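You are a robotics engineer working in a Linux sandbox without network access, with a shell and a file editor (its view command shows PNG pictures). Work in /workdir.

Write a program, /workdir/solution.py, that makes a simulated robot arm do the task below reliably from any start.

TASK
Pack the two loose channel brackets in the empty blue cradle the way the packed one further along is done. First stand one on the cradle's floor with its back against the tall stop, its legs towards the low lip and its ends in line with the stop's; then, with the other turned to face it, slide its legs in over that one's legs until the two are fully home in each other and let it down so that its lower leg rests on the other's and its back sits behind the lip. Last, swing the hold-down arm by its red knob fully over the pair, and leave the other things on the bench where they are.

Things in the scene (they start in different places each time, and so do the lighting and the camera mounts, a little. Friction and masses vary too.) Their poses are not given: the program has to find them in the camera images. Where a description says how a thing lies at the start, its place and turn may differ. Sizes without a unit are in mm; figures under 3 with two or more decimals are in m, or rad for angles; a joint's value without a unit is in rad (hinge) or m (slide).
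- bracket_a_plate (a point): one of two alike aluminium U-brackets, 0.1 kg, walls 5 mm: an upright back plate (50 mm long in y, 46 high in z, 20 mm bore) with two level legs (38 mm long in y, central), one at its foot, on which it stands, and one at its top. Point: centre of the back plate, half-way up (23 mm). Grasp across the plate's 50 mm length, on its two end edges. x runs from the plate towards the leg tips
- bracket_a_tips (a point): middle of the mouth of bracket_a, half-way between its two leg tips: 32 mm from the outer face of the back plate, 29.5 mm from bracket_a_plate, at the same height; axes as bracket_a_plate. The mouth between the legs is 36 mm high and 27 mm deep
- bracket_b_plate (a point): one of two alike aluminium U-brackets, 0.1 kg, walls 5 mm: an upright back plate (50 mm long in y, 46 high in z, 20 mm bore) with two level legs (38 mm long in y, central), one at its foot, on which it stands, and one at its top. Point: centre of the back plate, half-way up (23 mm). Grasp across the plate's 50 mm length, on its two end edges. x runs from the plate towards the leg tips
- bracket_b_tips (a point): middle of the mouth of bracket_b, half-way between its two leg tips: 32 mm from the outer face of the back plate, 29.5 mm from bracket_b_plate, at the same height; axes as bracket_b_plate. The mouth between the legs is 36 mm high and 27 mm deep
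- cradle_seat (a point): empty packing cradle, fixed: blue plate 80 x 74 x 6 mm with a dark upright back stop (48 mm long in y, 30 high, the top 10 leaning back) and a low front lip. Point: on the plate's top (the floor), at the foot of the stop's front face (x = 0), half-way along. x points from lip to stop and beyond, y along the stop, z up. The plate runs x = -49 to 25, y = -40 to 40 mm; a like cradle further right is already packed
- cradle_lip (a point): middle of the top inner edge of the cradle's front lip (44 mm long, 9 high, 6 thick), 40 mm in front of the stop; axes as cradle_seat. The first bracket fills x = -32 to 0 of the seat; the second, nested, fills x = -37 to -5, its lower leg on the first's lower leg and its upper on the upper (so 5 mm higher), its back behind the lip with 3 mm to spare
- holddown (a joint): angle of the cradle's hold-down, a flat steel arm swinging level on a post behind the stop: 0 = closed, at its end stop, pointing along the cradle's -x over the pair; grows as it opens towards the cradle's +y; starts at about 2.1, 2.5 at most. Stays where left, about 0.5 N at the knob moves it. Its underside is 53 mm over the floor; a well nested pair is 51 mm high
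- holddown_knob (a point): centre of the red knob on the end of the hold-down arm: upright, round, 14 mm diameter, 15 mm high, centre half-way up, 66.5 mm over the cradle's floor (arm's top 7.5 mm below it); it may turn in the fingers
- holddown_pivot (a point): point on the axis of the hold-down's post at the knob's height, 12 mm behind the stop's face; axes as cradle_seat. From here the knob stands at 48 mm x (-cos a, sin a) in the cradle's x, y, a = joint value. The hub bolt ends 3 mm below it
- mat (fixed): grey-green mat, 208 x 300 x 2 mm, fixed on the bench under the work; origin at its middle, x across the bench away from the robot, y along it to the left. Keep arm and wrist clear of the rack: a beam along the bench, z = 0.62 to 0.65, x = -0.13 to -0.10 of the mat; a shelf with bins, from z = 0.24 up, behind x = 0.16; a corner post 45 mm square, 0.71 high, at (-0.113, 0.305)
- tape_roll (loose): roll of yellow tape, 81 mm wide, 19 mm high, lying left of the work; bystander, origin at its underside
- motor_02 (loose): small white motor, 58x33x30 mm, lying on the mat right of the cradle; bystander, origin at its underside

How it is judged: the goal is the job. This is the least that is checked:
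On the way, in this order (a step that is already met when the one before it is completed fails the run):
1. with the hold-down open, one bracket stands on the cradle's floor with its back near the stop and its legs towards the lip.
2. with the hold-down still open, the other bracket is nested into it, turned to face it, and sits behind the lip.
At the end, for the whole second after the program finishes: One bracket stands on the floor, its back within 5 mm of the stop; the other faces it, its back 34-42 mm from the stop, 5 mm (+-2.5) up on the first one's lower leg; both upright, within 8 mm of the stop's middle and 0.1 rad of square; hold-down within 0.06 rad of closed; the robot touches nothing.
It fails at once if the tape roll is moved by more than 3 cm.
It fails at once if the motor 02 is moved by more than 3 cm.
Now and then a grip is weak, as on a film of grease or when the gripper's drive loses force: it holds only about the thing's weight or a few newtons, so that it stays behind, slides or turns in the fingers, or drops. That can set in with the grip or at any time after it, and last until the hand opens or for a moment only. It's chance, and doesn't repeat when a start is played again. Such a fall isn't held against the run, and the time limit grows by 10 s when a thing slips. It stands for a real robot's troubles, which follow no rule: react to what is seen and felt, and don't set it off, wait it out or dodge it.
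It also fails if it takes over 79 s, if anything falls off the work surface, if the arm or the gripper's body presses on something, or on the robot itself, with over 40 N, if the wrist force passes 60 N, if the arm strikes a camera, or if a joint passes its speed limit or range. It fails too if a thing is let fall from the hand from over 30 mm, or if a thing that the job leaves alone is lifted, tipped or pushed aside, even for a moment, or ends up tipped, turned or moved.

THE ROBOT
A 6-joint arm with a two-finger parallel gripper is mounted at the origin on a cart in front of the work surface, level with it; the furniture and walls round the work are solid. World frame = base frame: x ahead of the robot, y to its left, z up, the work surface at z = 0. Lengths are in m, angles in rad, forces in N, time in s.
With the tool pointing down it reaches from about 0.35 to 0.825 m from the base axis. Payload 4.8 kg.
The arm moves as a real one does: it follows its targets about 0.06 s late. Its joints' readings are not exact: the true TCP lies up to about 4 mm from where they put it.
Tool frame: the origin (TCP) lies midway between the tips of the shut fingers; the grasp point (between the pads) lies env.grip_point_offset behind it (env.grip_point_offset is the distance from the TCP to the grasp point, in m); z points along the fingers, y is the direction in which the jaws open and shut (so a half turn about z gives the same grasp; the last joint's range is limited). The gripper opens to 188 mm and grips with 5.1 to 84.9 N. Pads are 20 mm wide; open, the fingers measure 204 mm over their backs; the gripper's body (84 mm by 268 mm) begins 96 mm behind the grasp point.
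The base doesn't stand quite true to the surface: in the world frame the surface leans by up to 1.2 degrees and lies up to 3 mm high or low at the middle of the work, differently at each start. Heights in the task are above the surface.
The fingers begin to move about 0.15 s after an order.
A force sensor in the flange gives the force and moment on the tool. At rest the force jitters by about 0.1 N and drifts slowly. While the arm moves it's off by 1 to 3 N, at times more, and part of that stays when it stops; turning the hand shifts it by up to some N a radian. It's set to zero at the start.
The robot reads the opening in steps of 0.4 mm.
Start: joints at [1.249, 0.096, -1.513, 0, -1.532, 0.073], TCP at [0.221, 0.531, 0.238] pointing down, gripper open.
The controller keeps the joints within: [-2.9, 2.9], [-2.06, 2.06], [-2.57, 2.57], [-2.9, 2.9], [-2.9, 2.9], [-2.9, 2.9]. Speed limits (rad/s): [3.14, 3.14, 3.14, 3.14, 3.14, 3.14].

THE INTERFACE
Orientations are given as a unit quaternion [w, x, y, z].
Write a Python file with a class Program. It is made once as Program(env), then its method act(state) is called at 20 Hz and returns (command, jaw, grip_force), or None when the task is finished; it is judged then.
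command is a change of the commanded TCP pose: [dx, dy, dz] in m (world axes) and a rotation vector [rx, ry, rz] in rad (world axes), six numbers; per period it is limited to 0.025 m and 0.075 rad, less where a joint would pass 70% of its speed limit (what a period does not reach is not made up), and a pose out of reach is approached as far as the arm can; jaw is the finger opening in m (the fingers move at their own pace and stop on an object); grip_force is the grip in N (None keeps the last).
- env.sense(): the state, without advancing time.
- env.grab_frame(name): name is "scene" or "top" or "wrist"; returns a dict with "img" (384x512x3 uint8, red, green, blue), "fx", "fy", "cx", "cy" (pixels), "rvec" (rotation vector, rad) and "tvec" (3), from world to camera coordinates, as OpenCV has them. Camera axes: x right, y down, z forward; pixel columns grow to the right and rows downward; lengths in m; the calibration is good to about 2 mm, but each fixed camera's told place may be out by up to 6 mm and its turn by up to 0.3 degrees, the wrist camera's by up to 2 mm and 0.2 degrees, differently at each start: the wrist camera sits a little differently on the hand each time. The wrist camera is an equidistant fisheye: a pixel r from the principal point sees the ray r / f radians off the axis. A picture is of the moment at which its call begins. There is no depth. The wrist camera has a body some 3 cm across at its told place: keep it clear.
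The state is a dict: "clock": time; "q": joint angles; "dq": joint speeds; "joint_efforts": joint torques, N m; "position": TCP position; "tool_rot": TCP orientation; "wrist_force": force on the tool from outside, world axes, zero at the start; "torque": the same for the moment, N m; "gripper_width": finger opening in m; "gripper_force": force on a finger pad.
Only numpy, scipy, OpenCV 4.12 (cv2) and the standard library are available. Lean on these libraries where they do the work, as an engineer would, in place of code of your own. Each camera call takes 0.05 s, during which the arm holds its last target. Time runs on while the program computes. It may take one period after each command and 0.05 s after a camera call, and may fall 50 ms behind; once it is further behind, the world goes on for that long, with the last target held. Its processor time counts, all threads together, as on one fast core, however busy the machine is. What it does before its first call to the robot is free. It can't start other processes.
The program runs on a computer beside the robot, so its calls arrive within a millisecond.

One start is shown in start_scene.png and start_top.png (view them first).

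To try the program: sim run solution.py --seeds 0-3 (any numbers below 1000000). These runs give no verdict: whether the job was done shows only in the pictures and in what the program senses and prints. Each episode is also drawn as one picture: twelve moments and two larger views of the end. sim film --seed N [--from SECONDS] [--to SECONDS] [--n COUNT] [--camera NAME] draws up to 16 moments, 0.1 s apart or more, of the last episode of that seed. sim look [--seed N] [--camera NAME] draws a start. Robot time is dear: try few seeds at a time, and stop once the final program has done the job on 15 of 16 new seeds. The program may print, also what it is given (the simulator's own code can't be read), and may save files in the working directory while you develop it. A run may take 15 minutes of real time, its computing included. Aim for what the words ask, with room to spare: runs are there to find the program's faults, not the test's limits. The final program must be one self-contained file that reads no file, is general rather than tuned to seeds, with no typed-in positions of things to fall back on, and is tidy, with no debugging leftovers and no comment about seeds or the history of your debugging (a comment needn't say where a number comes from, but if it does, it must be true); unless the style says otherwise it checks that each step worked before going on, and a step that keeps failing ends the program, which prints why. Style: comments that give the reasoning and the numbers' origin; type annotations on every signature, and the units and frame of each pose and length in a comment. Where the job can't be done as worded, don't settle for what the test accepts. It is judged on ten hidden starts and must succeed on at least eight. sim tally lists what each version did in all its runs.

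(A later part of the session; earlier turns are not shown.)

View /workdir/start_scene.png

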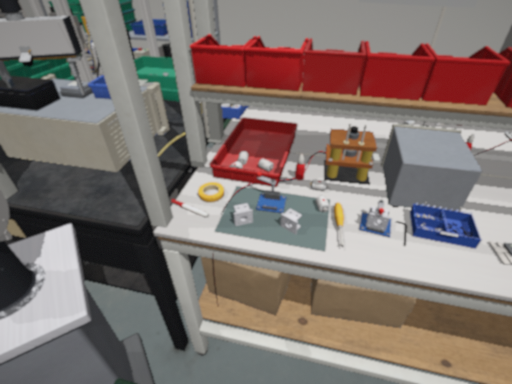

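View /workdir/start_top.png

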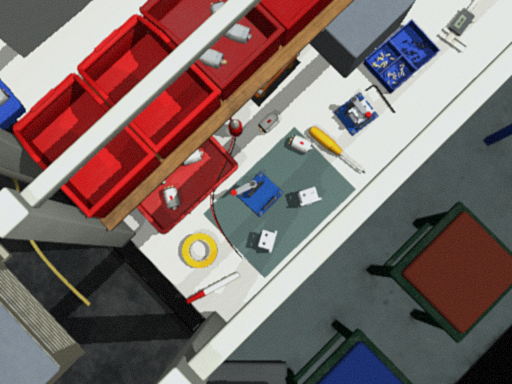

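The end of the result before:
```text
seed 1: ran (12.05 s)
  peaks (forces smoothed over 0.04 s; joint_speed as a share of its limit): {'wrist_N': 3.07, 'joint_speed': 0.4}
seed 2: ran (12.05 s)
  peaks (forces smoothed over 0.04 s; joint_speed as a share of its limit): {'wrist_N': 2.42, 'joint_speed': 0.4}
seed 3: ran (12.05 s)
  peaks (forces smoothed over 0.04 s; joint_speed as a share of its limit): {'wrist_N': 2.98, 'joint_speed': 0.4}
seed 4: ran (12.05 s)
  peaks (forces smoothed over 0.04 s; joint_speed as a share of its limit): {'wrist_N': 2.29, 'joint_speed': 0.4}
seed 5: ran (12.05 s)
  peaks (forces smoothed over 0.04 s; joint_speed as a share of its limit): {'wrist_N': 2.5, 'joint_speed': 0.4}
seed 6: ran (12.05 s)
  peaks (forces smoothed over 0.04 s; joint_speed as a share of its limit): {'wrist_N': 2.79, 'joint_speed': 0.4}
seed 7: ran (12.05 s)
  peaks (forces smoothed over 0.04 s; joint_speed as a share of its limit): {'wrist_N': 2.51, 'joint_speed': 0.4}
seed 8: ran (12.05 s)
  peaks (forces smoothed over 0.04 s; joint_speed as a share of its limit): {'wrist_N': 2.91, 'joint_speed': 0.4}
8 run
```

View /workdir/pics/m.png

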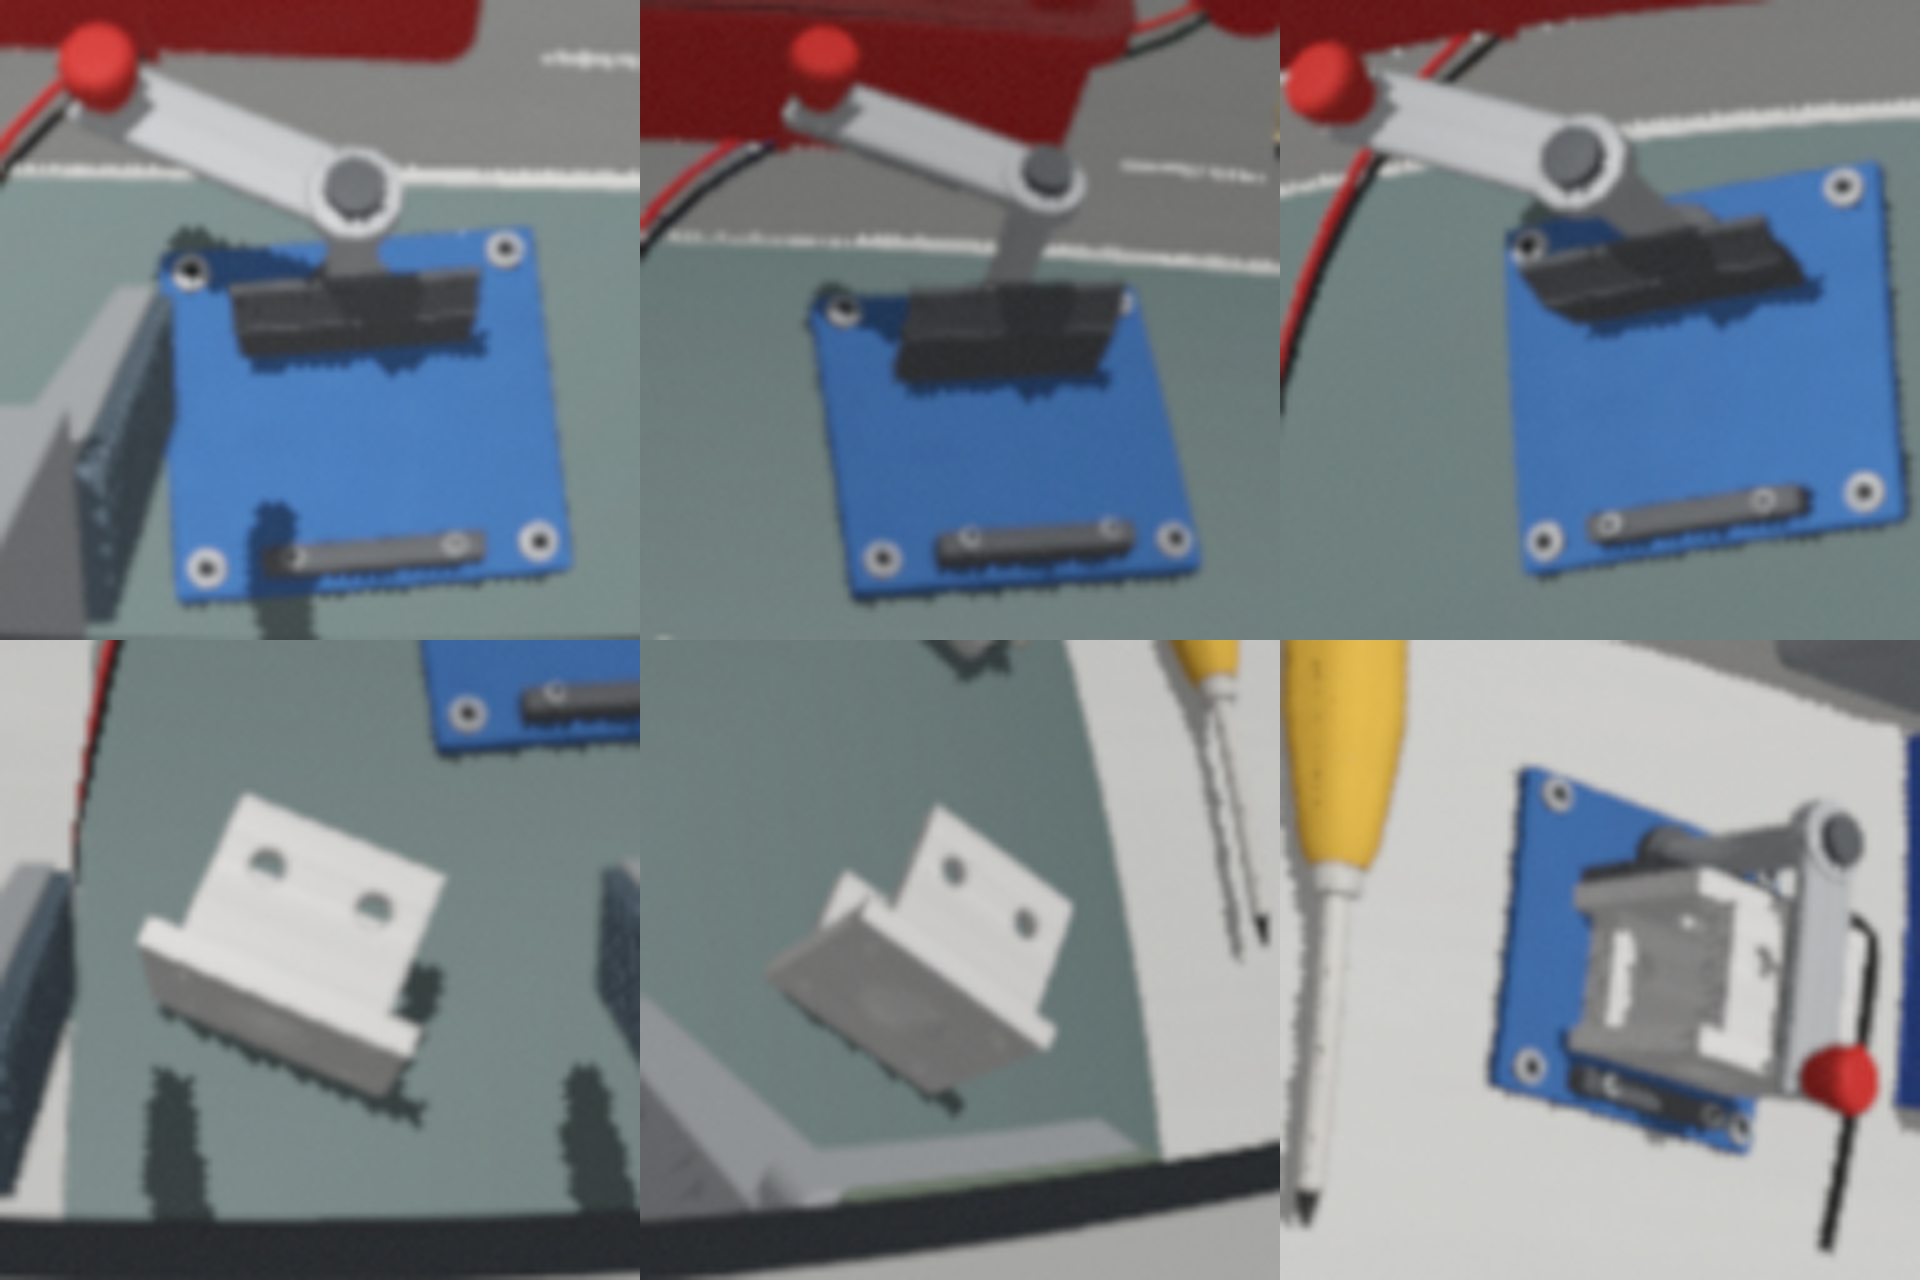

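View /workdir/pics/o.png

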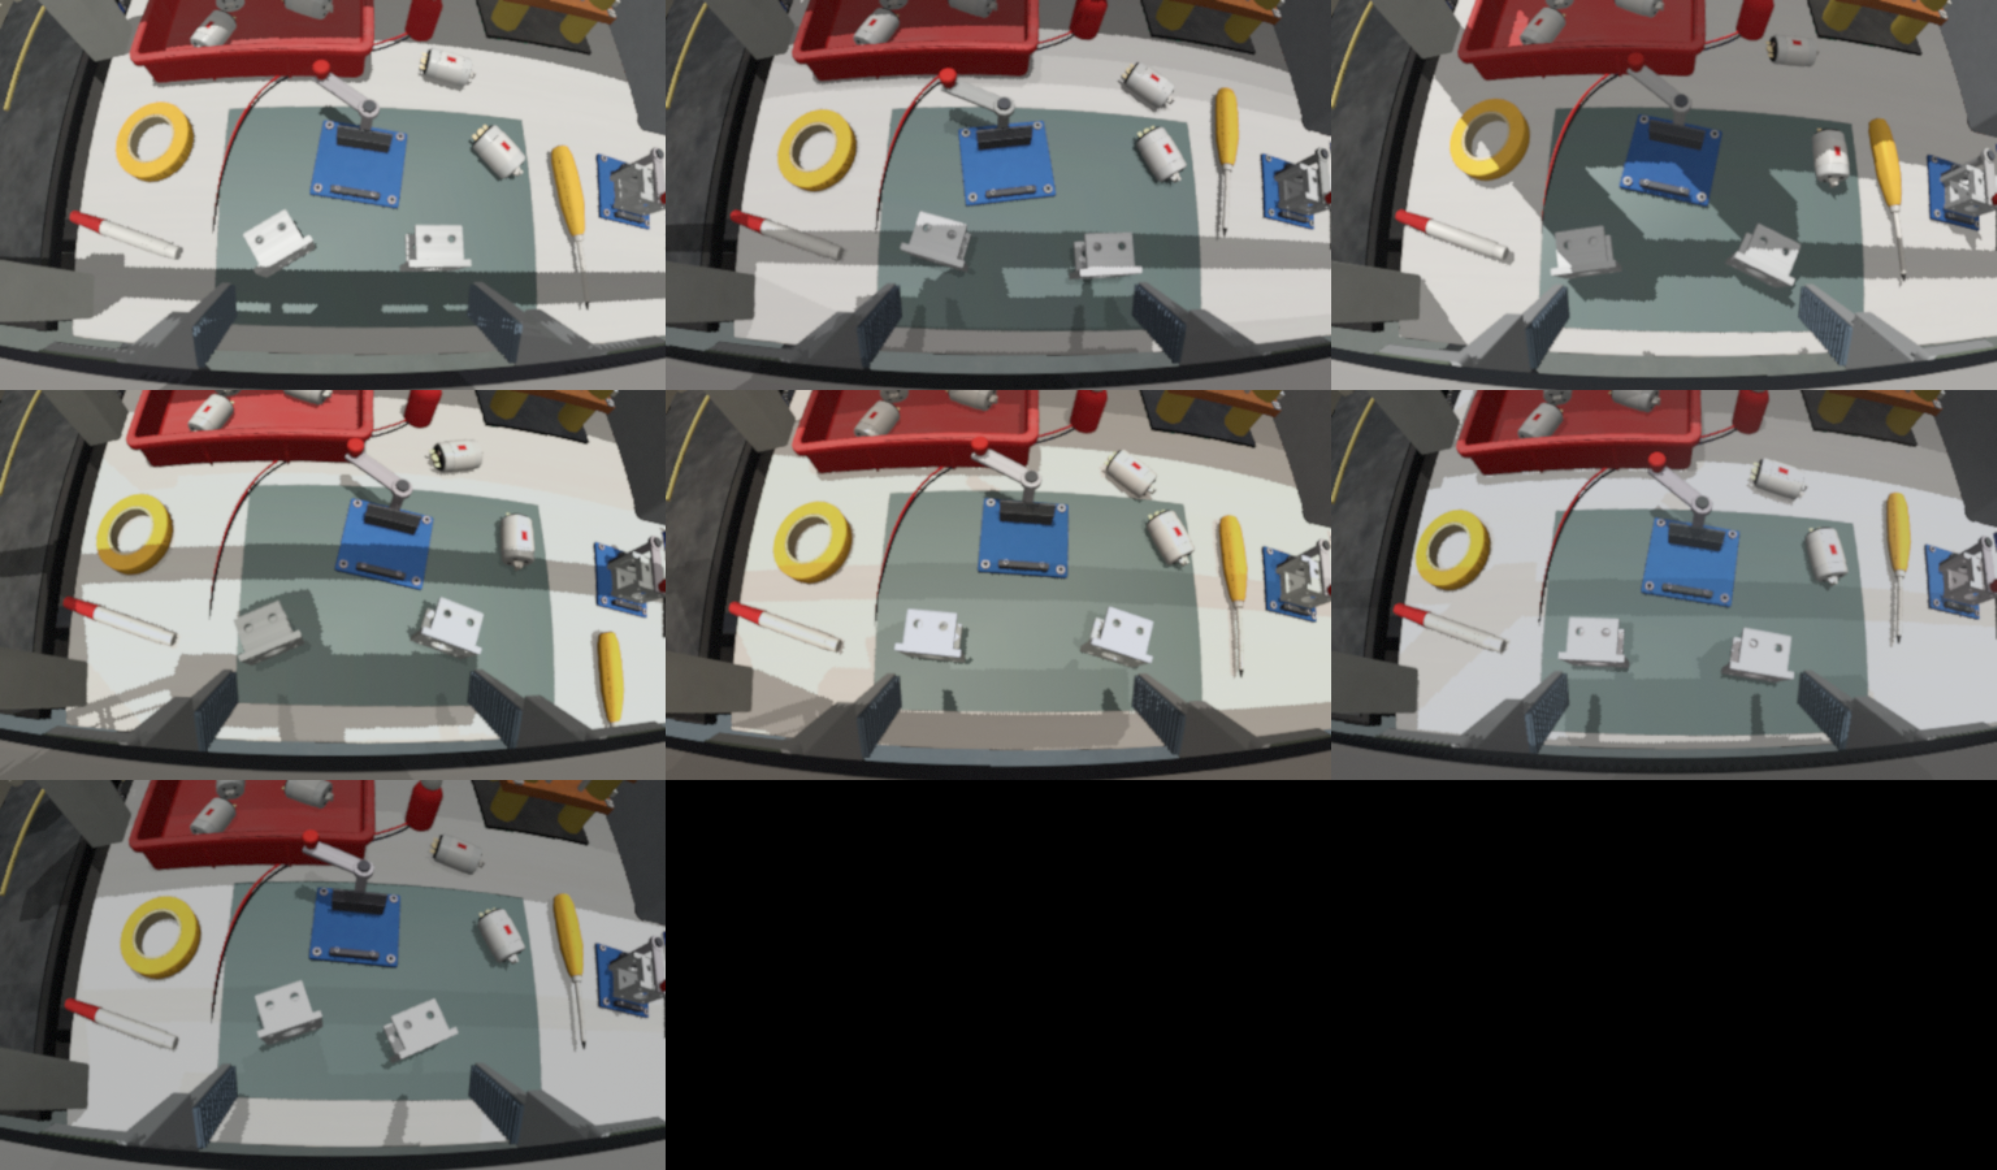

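```bash
cd /workdir; python3 -c "import matplotlib" ; python3 - <<'E'
import pickle,glob,numpy as np
np.set_printoptions(precision=2,suppress=True,linewidth=200)
from scipy.spatial.transform import Rotation as Ro
M=lambda x,y,z:np.array([.653+.707*(x-y),-.122+.707*(x+y),z])
for f in sorted(glob.glob('data/p2_*')):
    log,fr=pickle.load(open(f,'rb'))
    print(log[0]['position']*1e3,[(fr[k][0]['position']-p)*1e3 for k,p in [(2,[.45,-.33,.13]),(3,M(-.09,-.1,.12)),(4,M(-.09,.03,.12))]],(Ro.from_quat(fr[4][0]['tool_rot'],scalar_first=True)*Ro.from_euler('ZYX',[.785,-.35,np.pi]).inv()).as_rotvec()*1e3)
log,fr=pickle.load(open('data/arm0.pkl','rb'))
p0=np.array([.655,-.08,.1]);p1=np.array([.54,-.09,.09])
for s in log:
    if 12.3<s['clock']<13.9:
        u=np.clip((s['clock']-12.5-.06),0,1);u=u*u*(3-2*u)
        print(s['clock'],(s['position']-p0-(p1-p0)*u)*1e3,s['wrist_force'],s['torque'])
for s in log[:40:2]:print(s['clock'],s['gripper_width'])
E
```

```text
[221.95 531.81 235.32] [array([-0.94,  0.44, -0.52]), array([-1.93, -1.5 ,  3.95]), array([-1.15, -2.23,  2.75])] [-6.06 -2.87  2.91]
[220.99 532.26 235.29] [array([ 0.93, -0.77, -0.12]), array([-1.31, -1.77,  3.82]), array([-0.2 , -2.81,  2.76])] [-6.51 -2.48  1.95]
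[220.24 532.32 238.11] [array([ 1.94, -0.49, -2.98]), array([-0.62, -1.92,  0.97]), array([ 0.53, -2.91, -0.07])] [-9.31  0.64  0.57]
[219.91 532.73 238.12] [array([ 1.99, -0.75, -2.96]), array([-0.48, -2.29,  0.9 ]), array([ 0.82, -3.49, -0.1 ])] [-10.13   1.33   0.07]
[219.34 532.32 238.11] [array([ 1.3 , -1.3 , -2.96]), array([ 0.58, -2.04,  0.94]), array([ 2.21, -0.92,  0.12])] [-5.67 -0.8   0.59]
[217.91 532.93 235.34] [array([ 3.44, -2.18, -0.11]), array([ 1.69, -2.39,  3.7 ]), array([ 3.53, -1.99,  2.93])] [-1.4  -3.32 -2.68]
[217.31 530.92 232.27] [array([3.67, 1.08, 4.49]), array([ 3.31, -1.34,  7.6 ]), array([4.93, 2.99, 6.58])] [ 3.35 -7.05  2.22]
12.35 [2.15 1.23 3.74] [ 1.23 -1.33  3.29] [-0.51  0.48 -0.03]
12.55 [2.15 1.25 3.75] [ 1.39 -1.28  3.64] [-0.5   0.46 -0.04]
12.6 [2.69 1.33 3.81] [ 1.92 -0.72  3.56] [-0.47  0.48 -0.03]
12.65 [3.58 1.19 3.91] [ 3.46 -0.97  3.96] [-0.48  0.32 -0.1 ]
12.7 [3.35 1.01 3.63] [ 3.14 -1.94  3.3 ] [-0.51  0.34 -0.12]
12.75 [2.94 0.77 3.4 ] [ 1.42 -1.19  4.31] [-0.47  0.41 -0.06]
12.8 [2.65 0.38 3.39] [ 2.15 -0.66  3.27] [-0.48  0.41 -0.08]
12.85 [2.35 0.14 3.5 ] [ 1.27 -1.27  3.82] [-0.48  0.43 -0.06]
12.9 [2.15 0.05 3.61] [ 1.71 -1.23  2.87] [-0.49  0.44 -0.05]
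12.95 [ 2.02 -0.06  3.7 ] [ 1.9  -2.21  4.01] [-0.49  0.43 -0.06]
13.0 [ 1.94 -0.14  3.78] [ 2.25 -1.73  3.86] [-0.45  0.45 -0.05]
13.05 [ 1.9  -0.21  3.85] [ 1.94 -1.68  3.74] [-0.49  0.45 -0.04]
13.1 [ 1.91 -0.26  3.93] [ 1.78 -0.22  2.54] [-0.48  0.49 -0.04]
13.15 [ 1.95 -0.3   3.98] [ 2.43 -1.45  3.06] [-0.48  0.48 -0.04]
13.2 [ 2.04 -0.33  4.05] [ 1.   -1.45  3.89] [-0.51  0.49 -0.03]
13.25 [ 2.16 -0.36  4.11] [ 0.82 -1.09  2.94] [-0.51  0.53 -0.02]
13.3 [ 2.3  -0.37  4.17] [ 1.69 -1.64  2.65] [-0.5   0.52 -0.02]
13.35 [ 2.28 -0.24  4.17] [ 1.62 -1.34  3.88] [-0.48  0.52 -0.02]
13.4 [ 2.22 -0.07  4.11] [ 0.17 -1.03  3.18] [-0.49  0.56  0.02]
13.45 [2.25 0.06 4.07] [-0.11 -0.4   4.23] [-0.49  0.58  0.  ]
13.5 [2.35 0.11 4.03] [-0.03 -0.99  3.34] [-0.49  0.57  0.01]
13.55 [2.51 0.14 4.03] [ 0.82 -0.74  3.28] [-0.48  0.52 -0.01]
13.6 [2.52 0.21 4.07] [ 1.55 -1.26  3.36] [-0.49  0.45 -0.05]
13.65 [2.58 0.31 4.13] [ 1.62 -1.15  3.18] [-0.49  0.46 -0.04]
13.7 [2.57 0.3  4.12] [ 1.74 -1.5   3.18] [-0.5   0.47 -0.05]
13.75 [2.58 0.3  4.13] [ 1.82 -1.58  3.19] [-0.51  0.44 -0.07]
13.8 [2.43 0.46 4.12] [ 1.47 -1.53  3.47] [-0.48  0.47 -0.04]
0.0 0.18798399999999998
0.1 0.18798399999999998
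0.2 0.183057
0.3 0.161833
0.4 0.137956
0.5 0.114079
0.6 0.089823
0.7 0.076937
0.8 0.075042
0.9 0.075042
1.0 0.075042
1.1 0.075042
1.2 0.075042
1.3 0.075042
1.4 0.075042
1.5 0.075042
1.6 0.075042
1.7 0.075042
1.8 0.075042
1.9 0.075042
Traceback (most recent call last):
  File "<string>", line 1, in <module>
    import matplotlib
ModuleNotFoundError: No module named 'matplotlib'
```

```bash
cd /workdir; cat > dev/part1.py <<'E'
"""Nest two channel brackets in the empty cradle and close its hold-down.

Units are m, rad, N and s throughout.  A Pose is a 4x4 matrix that places a frame in the
world (the robot's base frame) unless its comment names another parent.  The frames:
  mat      middle of the mat's top; x across the bench, away from the robot; z up
  cradle   the task's cradle_seat: on the floor at the foot of the stop, x from lip to stop
  bracket  centre of the back plate, x towards the leg tips, y along the plate, z up
  tool     the TCP, z along the fingers, y along the jaws, x towards the wrist camera

The rack's corner post stands between the robot and the cradle, and shapes the whole plan:
  * the arm starts on the wrong side of it, and must fold up to swing past;
  * with an upright tool over the cradle the forearm would be inside it, so the tool works
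    leaning towards the front of the bench, which carries wrist and forearm aside;
  * a leaning tool can't turn a bracket right round, so a bracket that faces the wrong way
    is first turned part of the way, put down on the mat and gripped afresh.
"""
from __future__ import annotations

import itertools
from collections import deque
from dataclasses import dataclass
from typing import Any, Callable, Generator, Iterable, Sequence

import cv2
import numpy as np
from numpy.linalg import inv, norm
from numpy.typing import ArrayLike
from scipy.optimize import least_squares
from scipy.spatial import cKDTree
from scipy.spatial.transform import Rotation

cv2.setNumThreads(1)  # all threads' time is charged, so more of them gain nothing

Array = np.ndarray
Pose = np.ndarray
Command = tuple[Array, float, float]     # TCP step (world), jaw opening, grip force
Steps = Generator[Command, None, Any]    # an action: one Command per period, then its result


class Failure(Exception):
    """The job can't go on; the message says why."""


# ---------------------------------------------------------------------------- geometry

def pose(xyz: ArrayLike = (0, 0, 0), yaw: float = 0, pitch: float = 0, roll: float = 0) -> Pose:
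    """Frame at xyz of its parent, turned about its z, then its y, then its x."""
    result = np.eye(4)
    result[:3, :3] = Rotation.from_euler("ZYX", [yaw, pitch, roll]).as_matrix()
    result[:3, 3] = xyz
    return result


def apply(frame: Pose, points: ArrayLike) -> Array:
    """Points given in a frame, expressed in its parent."""
    return np.asarray(points) @ frame[:3, :3].T + frame[:3, 3]


def displaced(frame: Pose, step: ArrayLike) -> Pose:
    """Frame shifted by step[:3] and turned on the spot by step[3:], if given (parent's axes)."""
    step = np.asarray(step, float)
    result = frame.copy()
    result[:3, 3] += step[:3]
    if len(step) == 6:
        result[:3, :3] = cv2.Rodrigues(step[3:])[0] @ frame[:3, :3]
    return result


def difference(end: Pose, start: Pose) -> Array:
    """The step (shift, rotation vector) that displaces start to end."""
    turn = Rotation.from_matrix(end[:3, :3] @ start[:3, :3].T).as_rotvec()
    return np.r_[end[:3, 3] - start[:3, 3], turn]


def heading(frame: Pose) -> float:
    """Bearing of a frame's x axis in its parent."""
    return float(np.arctan2(frame[1, 0], frame[0, 0]))


def boxes_mm(*spans: Sequence[float]) -> Array:
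    """Boxes (n, low/high corner, xyz) in m, from rows of x0, x1, y0, y1, z0, z1 in mm."""
    return np.reshape(spans, (-1, 3, 2)).transpose(0, 2, 1) / 1000


def box_distance(points: Array, boxes: Array) -> Array:
    """Distance of each point from the nearest box (0 inside), all in one frame."""
    each = points[:, None]
    return norm(each - np.clip(each, boxes[:, 0], boxes[:, 1]), axis=2).min(axis=1)


def hidden(points: Array, eye: Array, boxes: Array) -> Array:
    """Whether a box lies between each point and the eye, all in one frame (slab test)."""
    skin = 1e-4  # a box must not hide the points on its own surface
    ray = (eye - points)[:, None] + 1e-12
    low = (boxes[:, 0] + skin - points[:, None]) / ray
    high = (boxes[:, 1] - skin - points[:, None]) / ray
    enter, leave = np.minimum(low, high).max(axis=2), np.maximum(low, high).min(axis=2)
    return ((enter < leave) & (leave > 0) & (enter < 1)).any(axis=1)


class Shape:
    """A solid made of boxes, with sample points along its sharp edges, in its own frame."""

    def __init__(self, boxes: Array, spacing: float,
                 rings_mm: Iterable[Sequence[float]] = ()) -> None:
        """rings_mm adds level circles (x, y, z, radius in mm): rims of holes and screws."""
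        self.boxes = boxes
        points, tangents = [], []
        for box, axis, i, j in itertools.product(boxes, range(3), (0, 1), (0, 1)):
            along, u, v = np.roll(np.eye(3), -axis, axis=0)
            length = (box[1] - box[0]) @ along
            count = int(length / spacing)
            start = box[0] * along + box[i] * u + box[j] * v
            line = start + np.outer((np.arange(count) + 0.5) / max(count, 1) * length, along)
            # An outer edge has material in just one of the four quadrants round it.
            filled = sum(box_distance(line + 1e-4 * (a * u + b * v), boxes) == 0
                         for a in (-1, 1) for b in (-1, 1))
            points.append(line[filled == 1])
            tangents.append(np.tile(along, (len(points[-1]), 1)))
        for *centre, radius in np.reshape(rings_mm, (-1, 4)) / 1000:
            angle = np.linspace(0, 2 * np.pi, int(2 * np.pi * radius / spacing), endpoint=False)
            points.append(centre + radius * np.c_[np.cos(angle), np.sin(angle), 0 * angle])
            tangents.append(np.c_[-np.sin(angle), np.cos(angle), 0 * angle])
        self.points, self.tangents = np.vstack(points), np.vstack(tangents)


Body = tuple[Shape, Pose]

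# Sizes are the task's, except those marked (*), which were measured in camera pictures.
MAT = Shape(boxes_mm((-104, 104, -150, 150, -2, 0)), 0.008)
BRACKET = Shape(boxes_mm((-2.5, 2.5, -25, 25, -23, 23),     # back plate
                         (2.5, 29.5, -19, 19, 18, 23),      # upper leg
                         (2.5, 29.5, -19, 19, -23, -18)),   # lower leg
                0.002, [])
CRADLE = Shape(boxes_mm((-49, 25, -40, 40, -6, 0),          # plate
                        (-46, -40, -22, 22, 0, 9),          # lip
                        (0, 5, -24, 24, 0, 20),             # stop; its thickness (*)
                        (3, 7, -24, 24, 20, 30)),           # its leaning top, as a step (*)
               0.0025, [])
HAND_BODY = Shape(boxes_mm((-42, 42, -134, 134, -190, -107.5)), 0.015)


def fingers(opening: float) -> Array:
    """Boxes round both fingers in the tool frame: the tip and the thicker shank (*)."""
    gap = opening * 500  # half the opening, in mm
    return boxes_mm((-10, 10, gap, gap + 9, -30, 0), (-12, 12, gap, gap + 18, -108, -30),
                    (-10, 10, -gap - 9, -gap, -30, 0), (-12, 12, -gap - 18, -gap, -108, -30))


# ---------------------------------------------------------------------------- vision
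# Shadows change the colours a great deal, so things are found by their edges: an exhaustive
# search gives rough poses, and a least-squares fit to one or more pictures makes them exact.

# RGB to brightness and two colour differences; these count extra, as shadows change them little.
CHANNELS = np.array([[1 / 3, 1 / 3, 1 / 3], [1, -1, 0], [0, -1, 1]], np.float32)
MIN_EDGE = 2.5  # grey levels per pixel; weaker slopes are mostly the camera's noise


class View:
    """One picture with its calibration."""

    def __init__(self, frame: dict[str, Any], tool: Pose | None = None, opening: float = 0) -> None:
        """tool and opening (the hand at that moment) are given for the wrist camera only."""
        self.rgb = frame["img"].astype(np.float32)
        self.channels = cv2.GaussianBlur(cv2.transform(self.rgb, CHANNELS), (3, 3), 0.6)
        self.focal = np.array([frame["fx"], frame["fy"]])
        self.centre = np.array([frame["cx"], frame["cy"]])
        self.from_world = displaced(np.eye(4), np.r_[frame["tvec"], frame["rvec"]])
        self.eye = inv(self.from_world)[:3, 3]
        self.tool, self.opening = tool, opening

    def project(self, points: Array) -> Array:
        """Pixels of world points."""
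        local = apply(self.from_world, points)
        if self.tool is None:
            scale = 1 / local[..., 2]
        else:  # equidistant fisheye
            radius = np.hypot(local[..., 0], local[..., 1]) + 1e-12
            scale = np.arctan2(radius, local[..., 2]) / radius
        return local[..., :2] * scale[..., None] * self.focal + self.centre

    def sees(self, points: Array, bodies: Iterable[Body]) -> Array:
        """Which world points are in the picture and hidden neither by a body nor by the hand."""
        pixels = self.project(points)
        seen = ((pixels > 3) & (pixels < np.array(self.rgb.shape[1::-1]) - 4)).all(axis=1)
        solids = [(shape.boxes, place) for shape, place in bodies]
        if self.tool is not None:
            slack = np.array([[-0.002], [0.002]])  # the camera's mount is 2 mm uncertain
            solids.append((np.vstack([HAND_BODY.boxes, fingers(self.opening)]) + slack, self.tool))
        for boxes, place in solids:
            to_local = inv(place)
            seen &= ~hidden(apply(to_local, points), apply(to_local, self.eye), boxes)
        return seen

    def colour(self, points: Array) -> Array:
        """Median RGB over some world points."""
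        return np.median(sample(self.rgb, self.project(points)[None])[0], axis=0)


def sample(image: Array, pixels: Array) -> Array:
    """The image's values at a 2-D array of pixel positions."""
    return cv2.remap(image, pixels.astype(np.float32), None, cv2.INTER_LINEAR,
                     borderMode=cv2.BORDER_REPLICATE)


EDGE_BINS = 12  # edge directions told apart in the search, over a half turn


def edge_evidence(views: Sequence[View], grid: Array) -> Array:
    """For each edge direction, how clearly an edge crosses each point of a flat world grid."""
    angles = np.arange(EDGE_BINS) * 2 * np.pi / EDGE_BINS
    weights = -np.c_[np.cos(angles), np.sin(angles)].astype(np.float32)
    total = np.zeros((*grid.shape[:2], EDGE_BINS), np.float32)
    for view in views:
        flat = sample(view.channels, view.project(grid))
        dx, dy = (cv2.Sobel(flat, -1, *order, scale=1 / 8) for order in ((1, 0), (0, 1)))
        # Doubled-angle form of the gradient: the same whichever side of the edge is brighter.
        doubled = np.dstack([(dx * dx - dy * dy).sum(axis=2), 2 * (dx * dy).sum(axis=2)])
        doubled /= norm(doubled, axis=2, keepdims=True) + (2 * MIN_EDGE) ** 2
        total += np.maximum(doubled @ weights, 0) ** 3
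    # Taking off the local mean keeps clutter from scoring as well as a clean edge.
    total = (total - cv2.blur(total, (11, 11))) / len(views)
    return np.ascontiguousarray(total.transpose(2, 0, 1))


def search(views: Sequence[View], shape: Shape, area: Pose, half_size: ArrayLike,
           attitudes: Iterable[Pose], cell: float) -> list[Pose]:
    """Slide the shape, as seen from above, over a level rectangle round the origin of `area`.

    attitudes are poses in the area's frame that give the turns and heights to try.
    Returns the best place for each of them, the best match first.
    """
    pad = int(norm(shape.points, axis=1).max() / cell) + 2
    nx, ny = np.ceil(np.asarray(half_size) / cell).astype(int)
    y, x = np.mgrid[-ny - pad:ny + pad + 1, -nx - pad:nx + pad + 1] * cell
    layer = 2 * cell  # height step: at under 45 degrees of slant it costs less than a cell
    evidence: dict[int, Array] = {}
    matches = []
    for attitude in attitudes:
        points, tangents = apply(attitude, shape.points), shape.tangents @ attitude[:3, :3].T
        shown = ~hidden(shape.points, attitude[2, :3] * 100, shape.boxes)
        shown &= np.abs(tangents[:, 2]) < 0.7
        direction = np.rint(np.arctan2(tangents[:, 1], tangents[:, 0]) / np.pi * EDGE_BINS)
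        marks = np.rint(np.c_[points / [cell, cell, layer], direction % EDGE_BINS]).astype(int)
        marks = marks[shown][np.argsort(points[shown, 2])].tolist()
        highest = {(i + pad, j + pad, way): level for i, j, level, way in marks}
        score = np.zeros((2 * ny + 1, 2 * nx + 1), np.float32)
        for (i, j, way), level in highest.items():
            if level not in evidence:
                grid = np.dstack([x, y, np.full_like(x, level * layer)])
                evidence[level] = edge_evidence(views, apply(area, grid))
            score += evidence[level][way, j:j + 2 * ny + 1, i:i + 2 * nx + 1]
        _, best, _, (i, j) = cv2.minMaxLoc(score)
        place = area @ displaced(attitude, [(i - nx) * cell, (j - ny) * cell, 0])
        matches.append((best / len(highest), place))
    return [place for _, place in sorted(matches, key=lambda match: -match[0])]


def match_edges(view: View, shape: Shape, place: Pose, others: Sequence[Body],
                reach: float) -> tuple[Array, Array, Array, Array]:
    """Look up to `reach` pixels to either side of each visible edge point for the real edge.

    Returns the points (shape's frame), their pixels, the edges' normals in the picture and
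    the distance in pixels along these to the edge found (nan where there is none).
    """
    world = apply(place, shape.points)
    pixels = view.project(world)
    along = view.project(apply(place, shape.points + 1e-3 * shape.tangents)) - pixels
    length = norm(along, axis=1)
    along /= length[:, None] + 1e-9
    use = np.flatnonzero(view.sees(world, [(shape, place), *others]) & (length > length.max() / 4))
    # Parallel edges under 2.5 pixels apart blur into one, which is put down to the upper.
    pairs = use[cKDTree(pixels[use]).query_pairs(2.5, output_type="ndarray")]
    a, b = np.vstack([pairs, pairs[:, ::-1]]).T
    merged = (np.abs((along[a] * along[b]).sum(axis=1)) > 0.9) & (world[a, 2] < world[b, 2] - 0.004)
    use = np.setdiff1d(use, a[merged])
    pixels, along = pixels[use], along[use]
    normals = along[:, ::-1] * [1, -1]
    if not len(use):
        return shape.points[use], pixels, normals, np.zeros(0)

    offsets = np.arange(-reach - 1, reach + 1.1, 0.5)
    line = pixels[:, None] + offsets[:, None] * normals[:, None]
    left, right = (sample(view.channels, line + side * along[:, None]) for side in (-0.75, 0.75))
    profile = (left + right) / 2
    slope = norm(profile[:, 2:] - profile[:, :-2], axis=2)
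    skew = norm(right - left, axis=2)[:, 2:-2] / 1.5
    before, here, after = slope[:, :-2], slope[:, 1:-1], slope[:, 2:]
    is_edge = (here > before) & (here >= after) & (here > MIN_EDGE) & (skew < here / 2)
    # A parabola through three samples puts the steepest point between them.
    where = offsets[2:-2] + 0.25 * (after - before) / np.maximum(2 * here - before - after, 1e-6)
    merit = is_edge * np.sqrt(here) * np.exp(-(offsets[2:-2] / reach) ** 2)
    found = where[np.arange(len(use)), merit.argmax(axis=1)]
    return shape.points[use], pixels, normals, np.where(is_edge.any(axis=1), found, np.nan)


def support(views: Sequence[View], shape: Shape, place: Pose, others: Sequence[Body] = ()) -> float:
    """Share (0 to 1) of the visible edge points that have a real edge within about a pixel."""
    misses = np.concatenate([match_edges(v, shape, place, others, 2)[3] for v in views])
    return float(np.nansum(np.exp(-0.5 * misses ** 2)) / max(len(misses), 30))


def fit(views: Sequence[View], shape: Shape, guess: Pose, doubt: ArrayLike,
        others: Sequence[Body] = (), reaches: Sequence[float] = (5, 3, 2)) -> tuple[float, Pose]:
    """Refine a pose until the shape's edges lie on the pictures'; returns (support, pose).

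    doubt is how far the guess may be out along and about the shape's own axes (0 = fixed).
    """
    doubt = np.asarray(doubt, float)
    to_step = np.diag(doubt)[:, doubt > 0]
    unknowns = np.zeros(to_step.shape[1])

    def placed(values: Array) -> Pose:
        return guess @ displaced(np.eye(4), to_step @ values)

    def residuals(values: Array, edges: list[tuple[View, Array, Array, Array]]) -> Array:
        place = placed(values)
        return np.concatenate([values] + [
            (view.project(apply(place, points)) * normals).sum(axis=1) - target
            for view, points, normals, target in edges])

    for reach in reaches:
        edges = []
        for view in views:
            points, pixels, normals, miss = match_edges(view, shape, placed(unknowns), others, reach)
            ok = np.isfinite(miss)
            edges.append((view, points[ok], normals[ok], ((pixels * normals).sum(axis=1) + miss)[ok]))
        unknowns = least_squares(residuals, unknowns, args=(edges,), loss="cauchy",
                                 f_scale=reach / 3, ftol=1e-3, max_nfev=12).x
    return support(views, shape, placed(unknowns), others), placed(unknowns)


def best_fit(views: Sequence[View], shape: Shape, guesses: Iterable[Pose], doubt: ArrayLike,
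             others: Sequence[Body] = ()) -> tuple[float, Pose]:
    """The best supported of the fits from several guesses."""
    return max((fit(views, shape, guess, doubt, others) for guess in guesses), key=lambda f: f[0])


def turns(count: int, height: float = 0, pitch: float = 0, roll: float = 0) -> list[Pose]:
    """Attitudes for a search, evenly spread over a full turn."""
    return [pose((0, 0, height), yaw, pitch, roll)
            for yaw in np.linspace(-np.pi, np.pi, count, endpoint=False)]
E
cat > dev/t1.py <<'E'
import sys,pickle,glob,time
from part1 import *
np.set_printoptions(precision=1,suppress=True,linewidth=200)
def tp(st):
    T=np.eye(4);T[:3,:3]=Rotation.from_quat(st['tool_rot'],scalar_first=True).as_matrix();T[:3,3]=st['position'];return T
def s(T):return np.r_[T[:3,3]*1e3,Rotation.from_matrix(T[:3,:3]).as_euler('ZYX',degrees=True)]
def rect(v,T,z,x0,x1,y0,y1,k=10):
    y,x=np.mgrid[y0:y1:1/k,x0:x1:1/k]
    return sample(v.rgb,v.project(apply(T,np.dstack([x,y,x*0+z])/1e3)))[...,::-1]
A=[];B=[];C=[]
for f in sorted(glob.glob('data/p2_*')):
    log,fr=pickle.load(open(f,'rb'))
    t=time.process_time()
    top=View(fr[0][1]['top']);V=[View(d['wrist'],tp(st),st['gripper_width']) for st,d in fr[3:]]
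    c=search([top],MAT,pose((.6,0,0)),(.25,.35),turns(120)[30:90],.004)
    q,mat=best_fit([top],MAT,c[:3],[.01,.01,0,0,0,.05]);print('mat',round(q,2),s(mat),time.process_time()-t)
    q,mat=fit(V,MAT,mat,[.01,.01,.01,.03,.03,.03],reaches=(12,6,3,2));print('mat',round(q,2),s(mat),time.process_time()-t)
    c=search(V,CRADLE,mat,(.1,.13),turns(72,.006),.002)
    q,cr=best_fit(V,CRADLE,c[:4],[.003,.003,.002,0,0,.05]);print(' cr',round(q,2),s(inv(mat)@cr),time.process_time()-t)
    c=search(V,BRACKET,mat,(.1,.15),turns(60,.023),.00144)
    for g in c[:6]:
        q,b=fit(V,BRACKET,g,[.003,.003,.002,0,0,.05]);print('  b',round(q,2),s(inv(mat)@b),time.process_time()-t)
        if g is c[0]:A+=[rect(v,b,23,-10,40,-30,30) for v in V]
    B+=[rect(v,cr,0,-60,40,-50,50,6) for v in V];C+=[rect(v,cr,59,-30,70,-30,70,6) for v in V]
cv2.imwrite('pics/m.png',np.hstack([np.mean(A,0),np.mean(B,0),np.mean(C[:2],0)]))
E
OPENBLAS_NUM_THREADS=1 python3 dev/t1.py
```

View /workdir/pics/m.png

```text
Traceback (most recent call last):
  File "/workdir/dev/t1.py", line 15, in <module>
    c=search([top],MAT,pose((.6,0,0)),(.25,.35),turns(120)[30:90],.004)
  File "/workdir/dev/part1.py", line 251, in search
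    evidence[level] = edge_evidence(views, apply(area, grid))
                      ~~~~~~~~~~~~~^^^^^^^^^^^^^^^^^^^^^^^^^^
  File "/workdir/dev/part1.py", line 220, in edge_evidence
    total += np.maximum(doubled @ weights, 0) ** 3
                        ~~~~~~~~^~~~~~~~~
ValueError: matmul: Input operand 1 has a mismatch in its core dimension 0, with gufunc signature (n?,k),(k,m?)->(n?,m?) (size 12 is different from 2)
```

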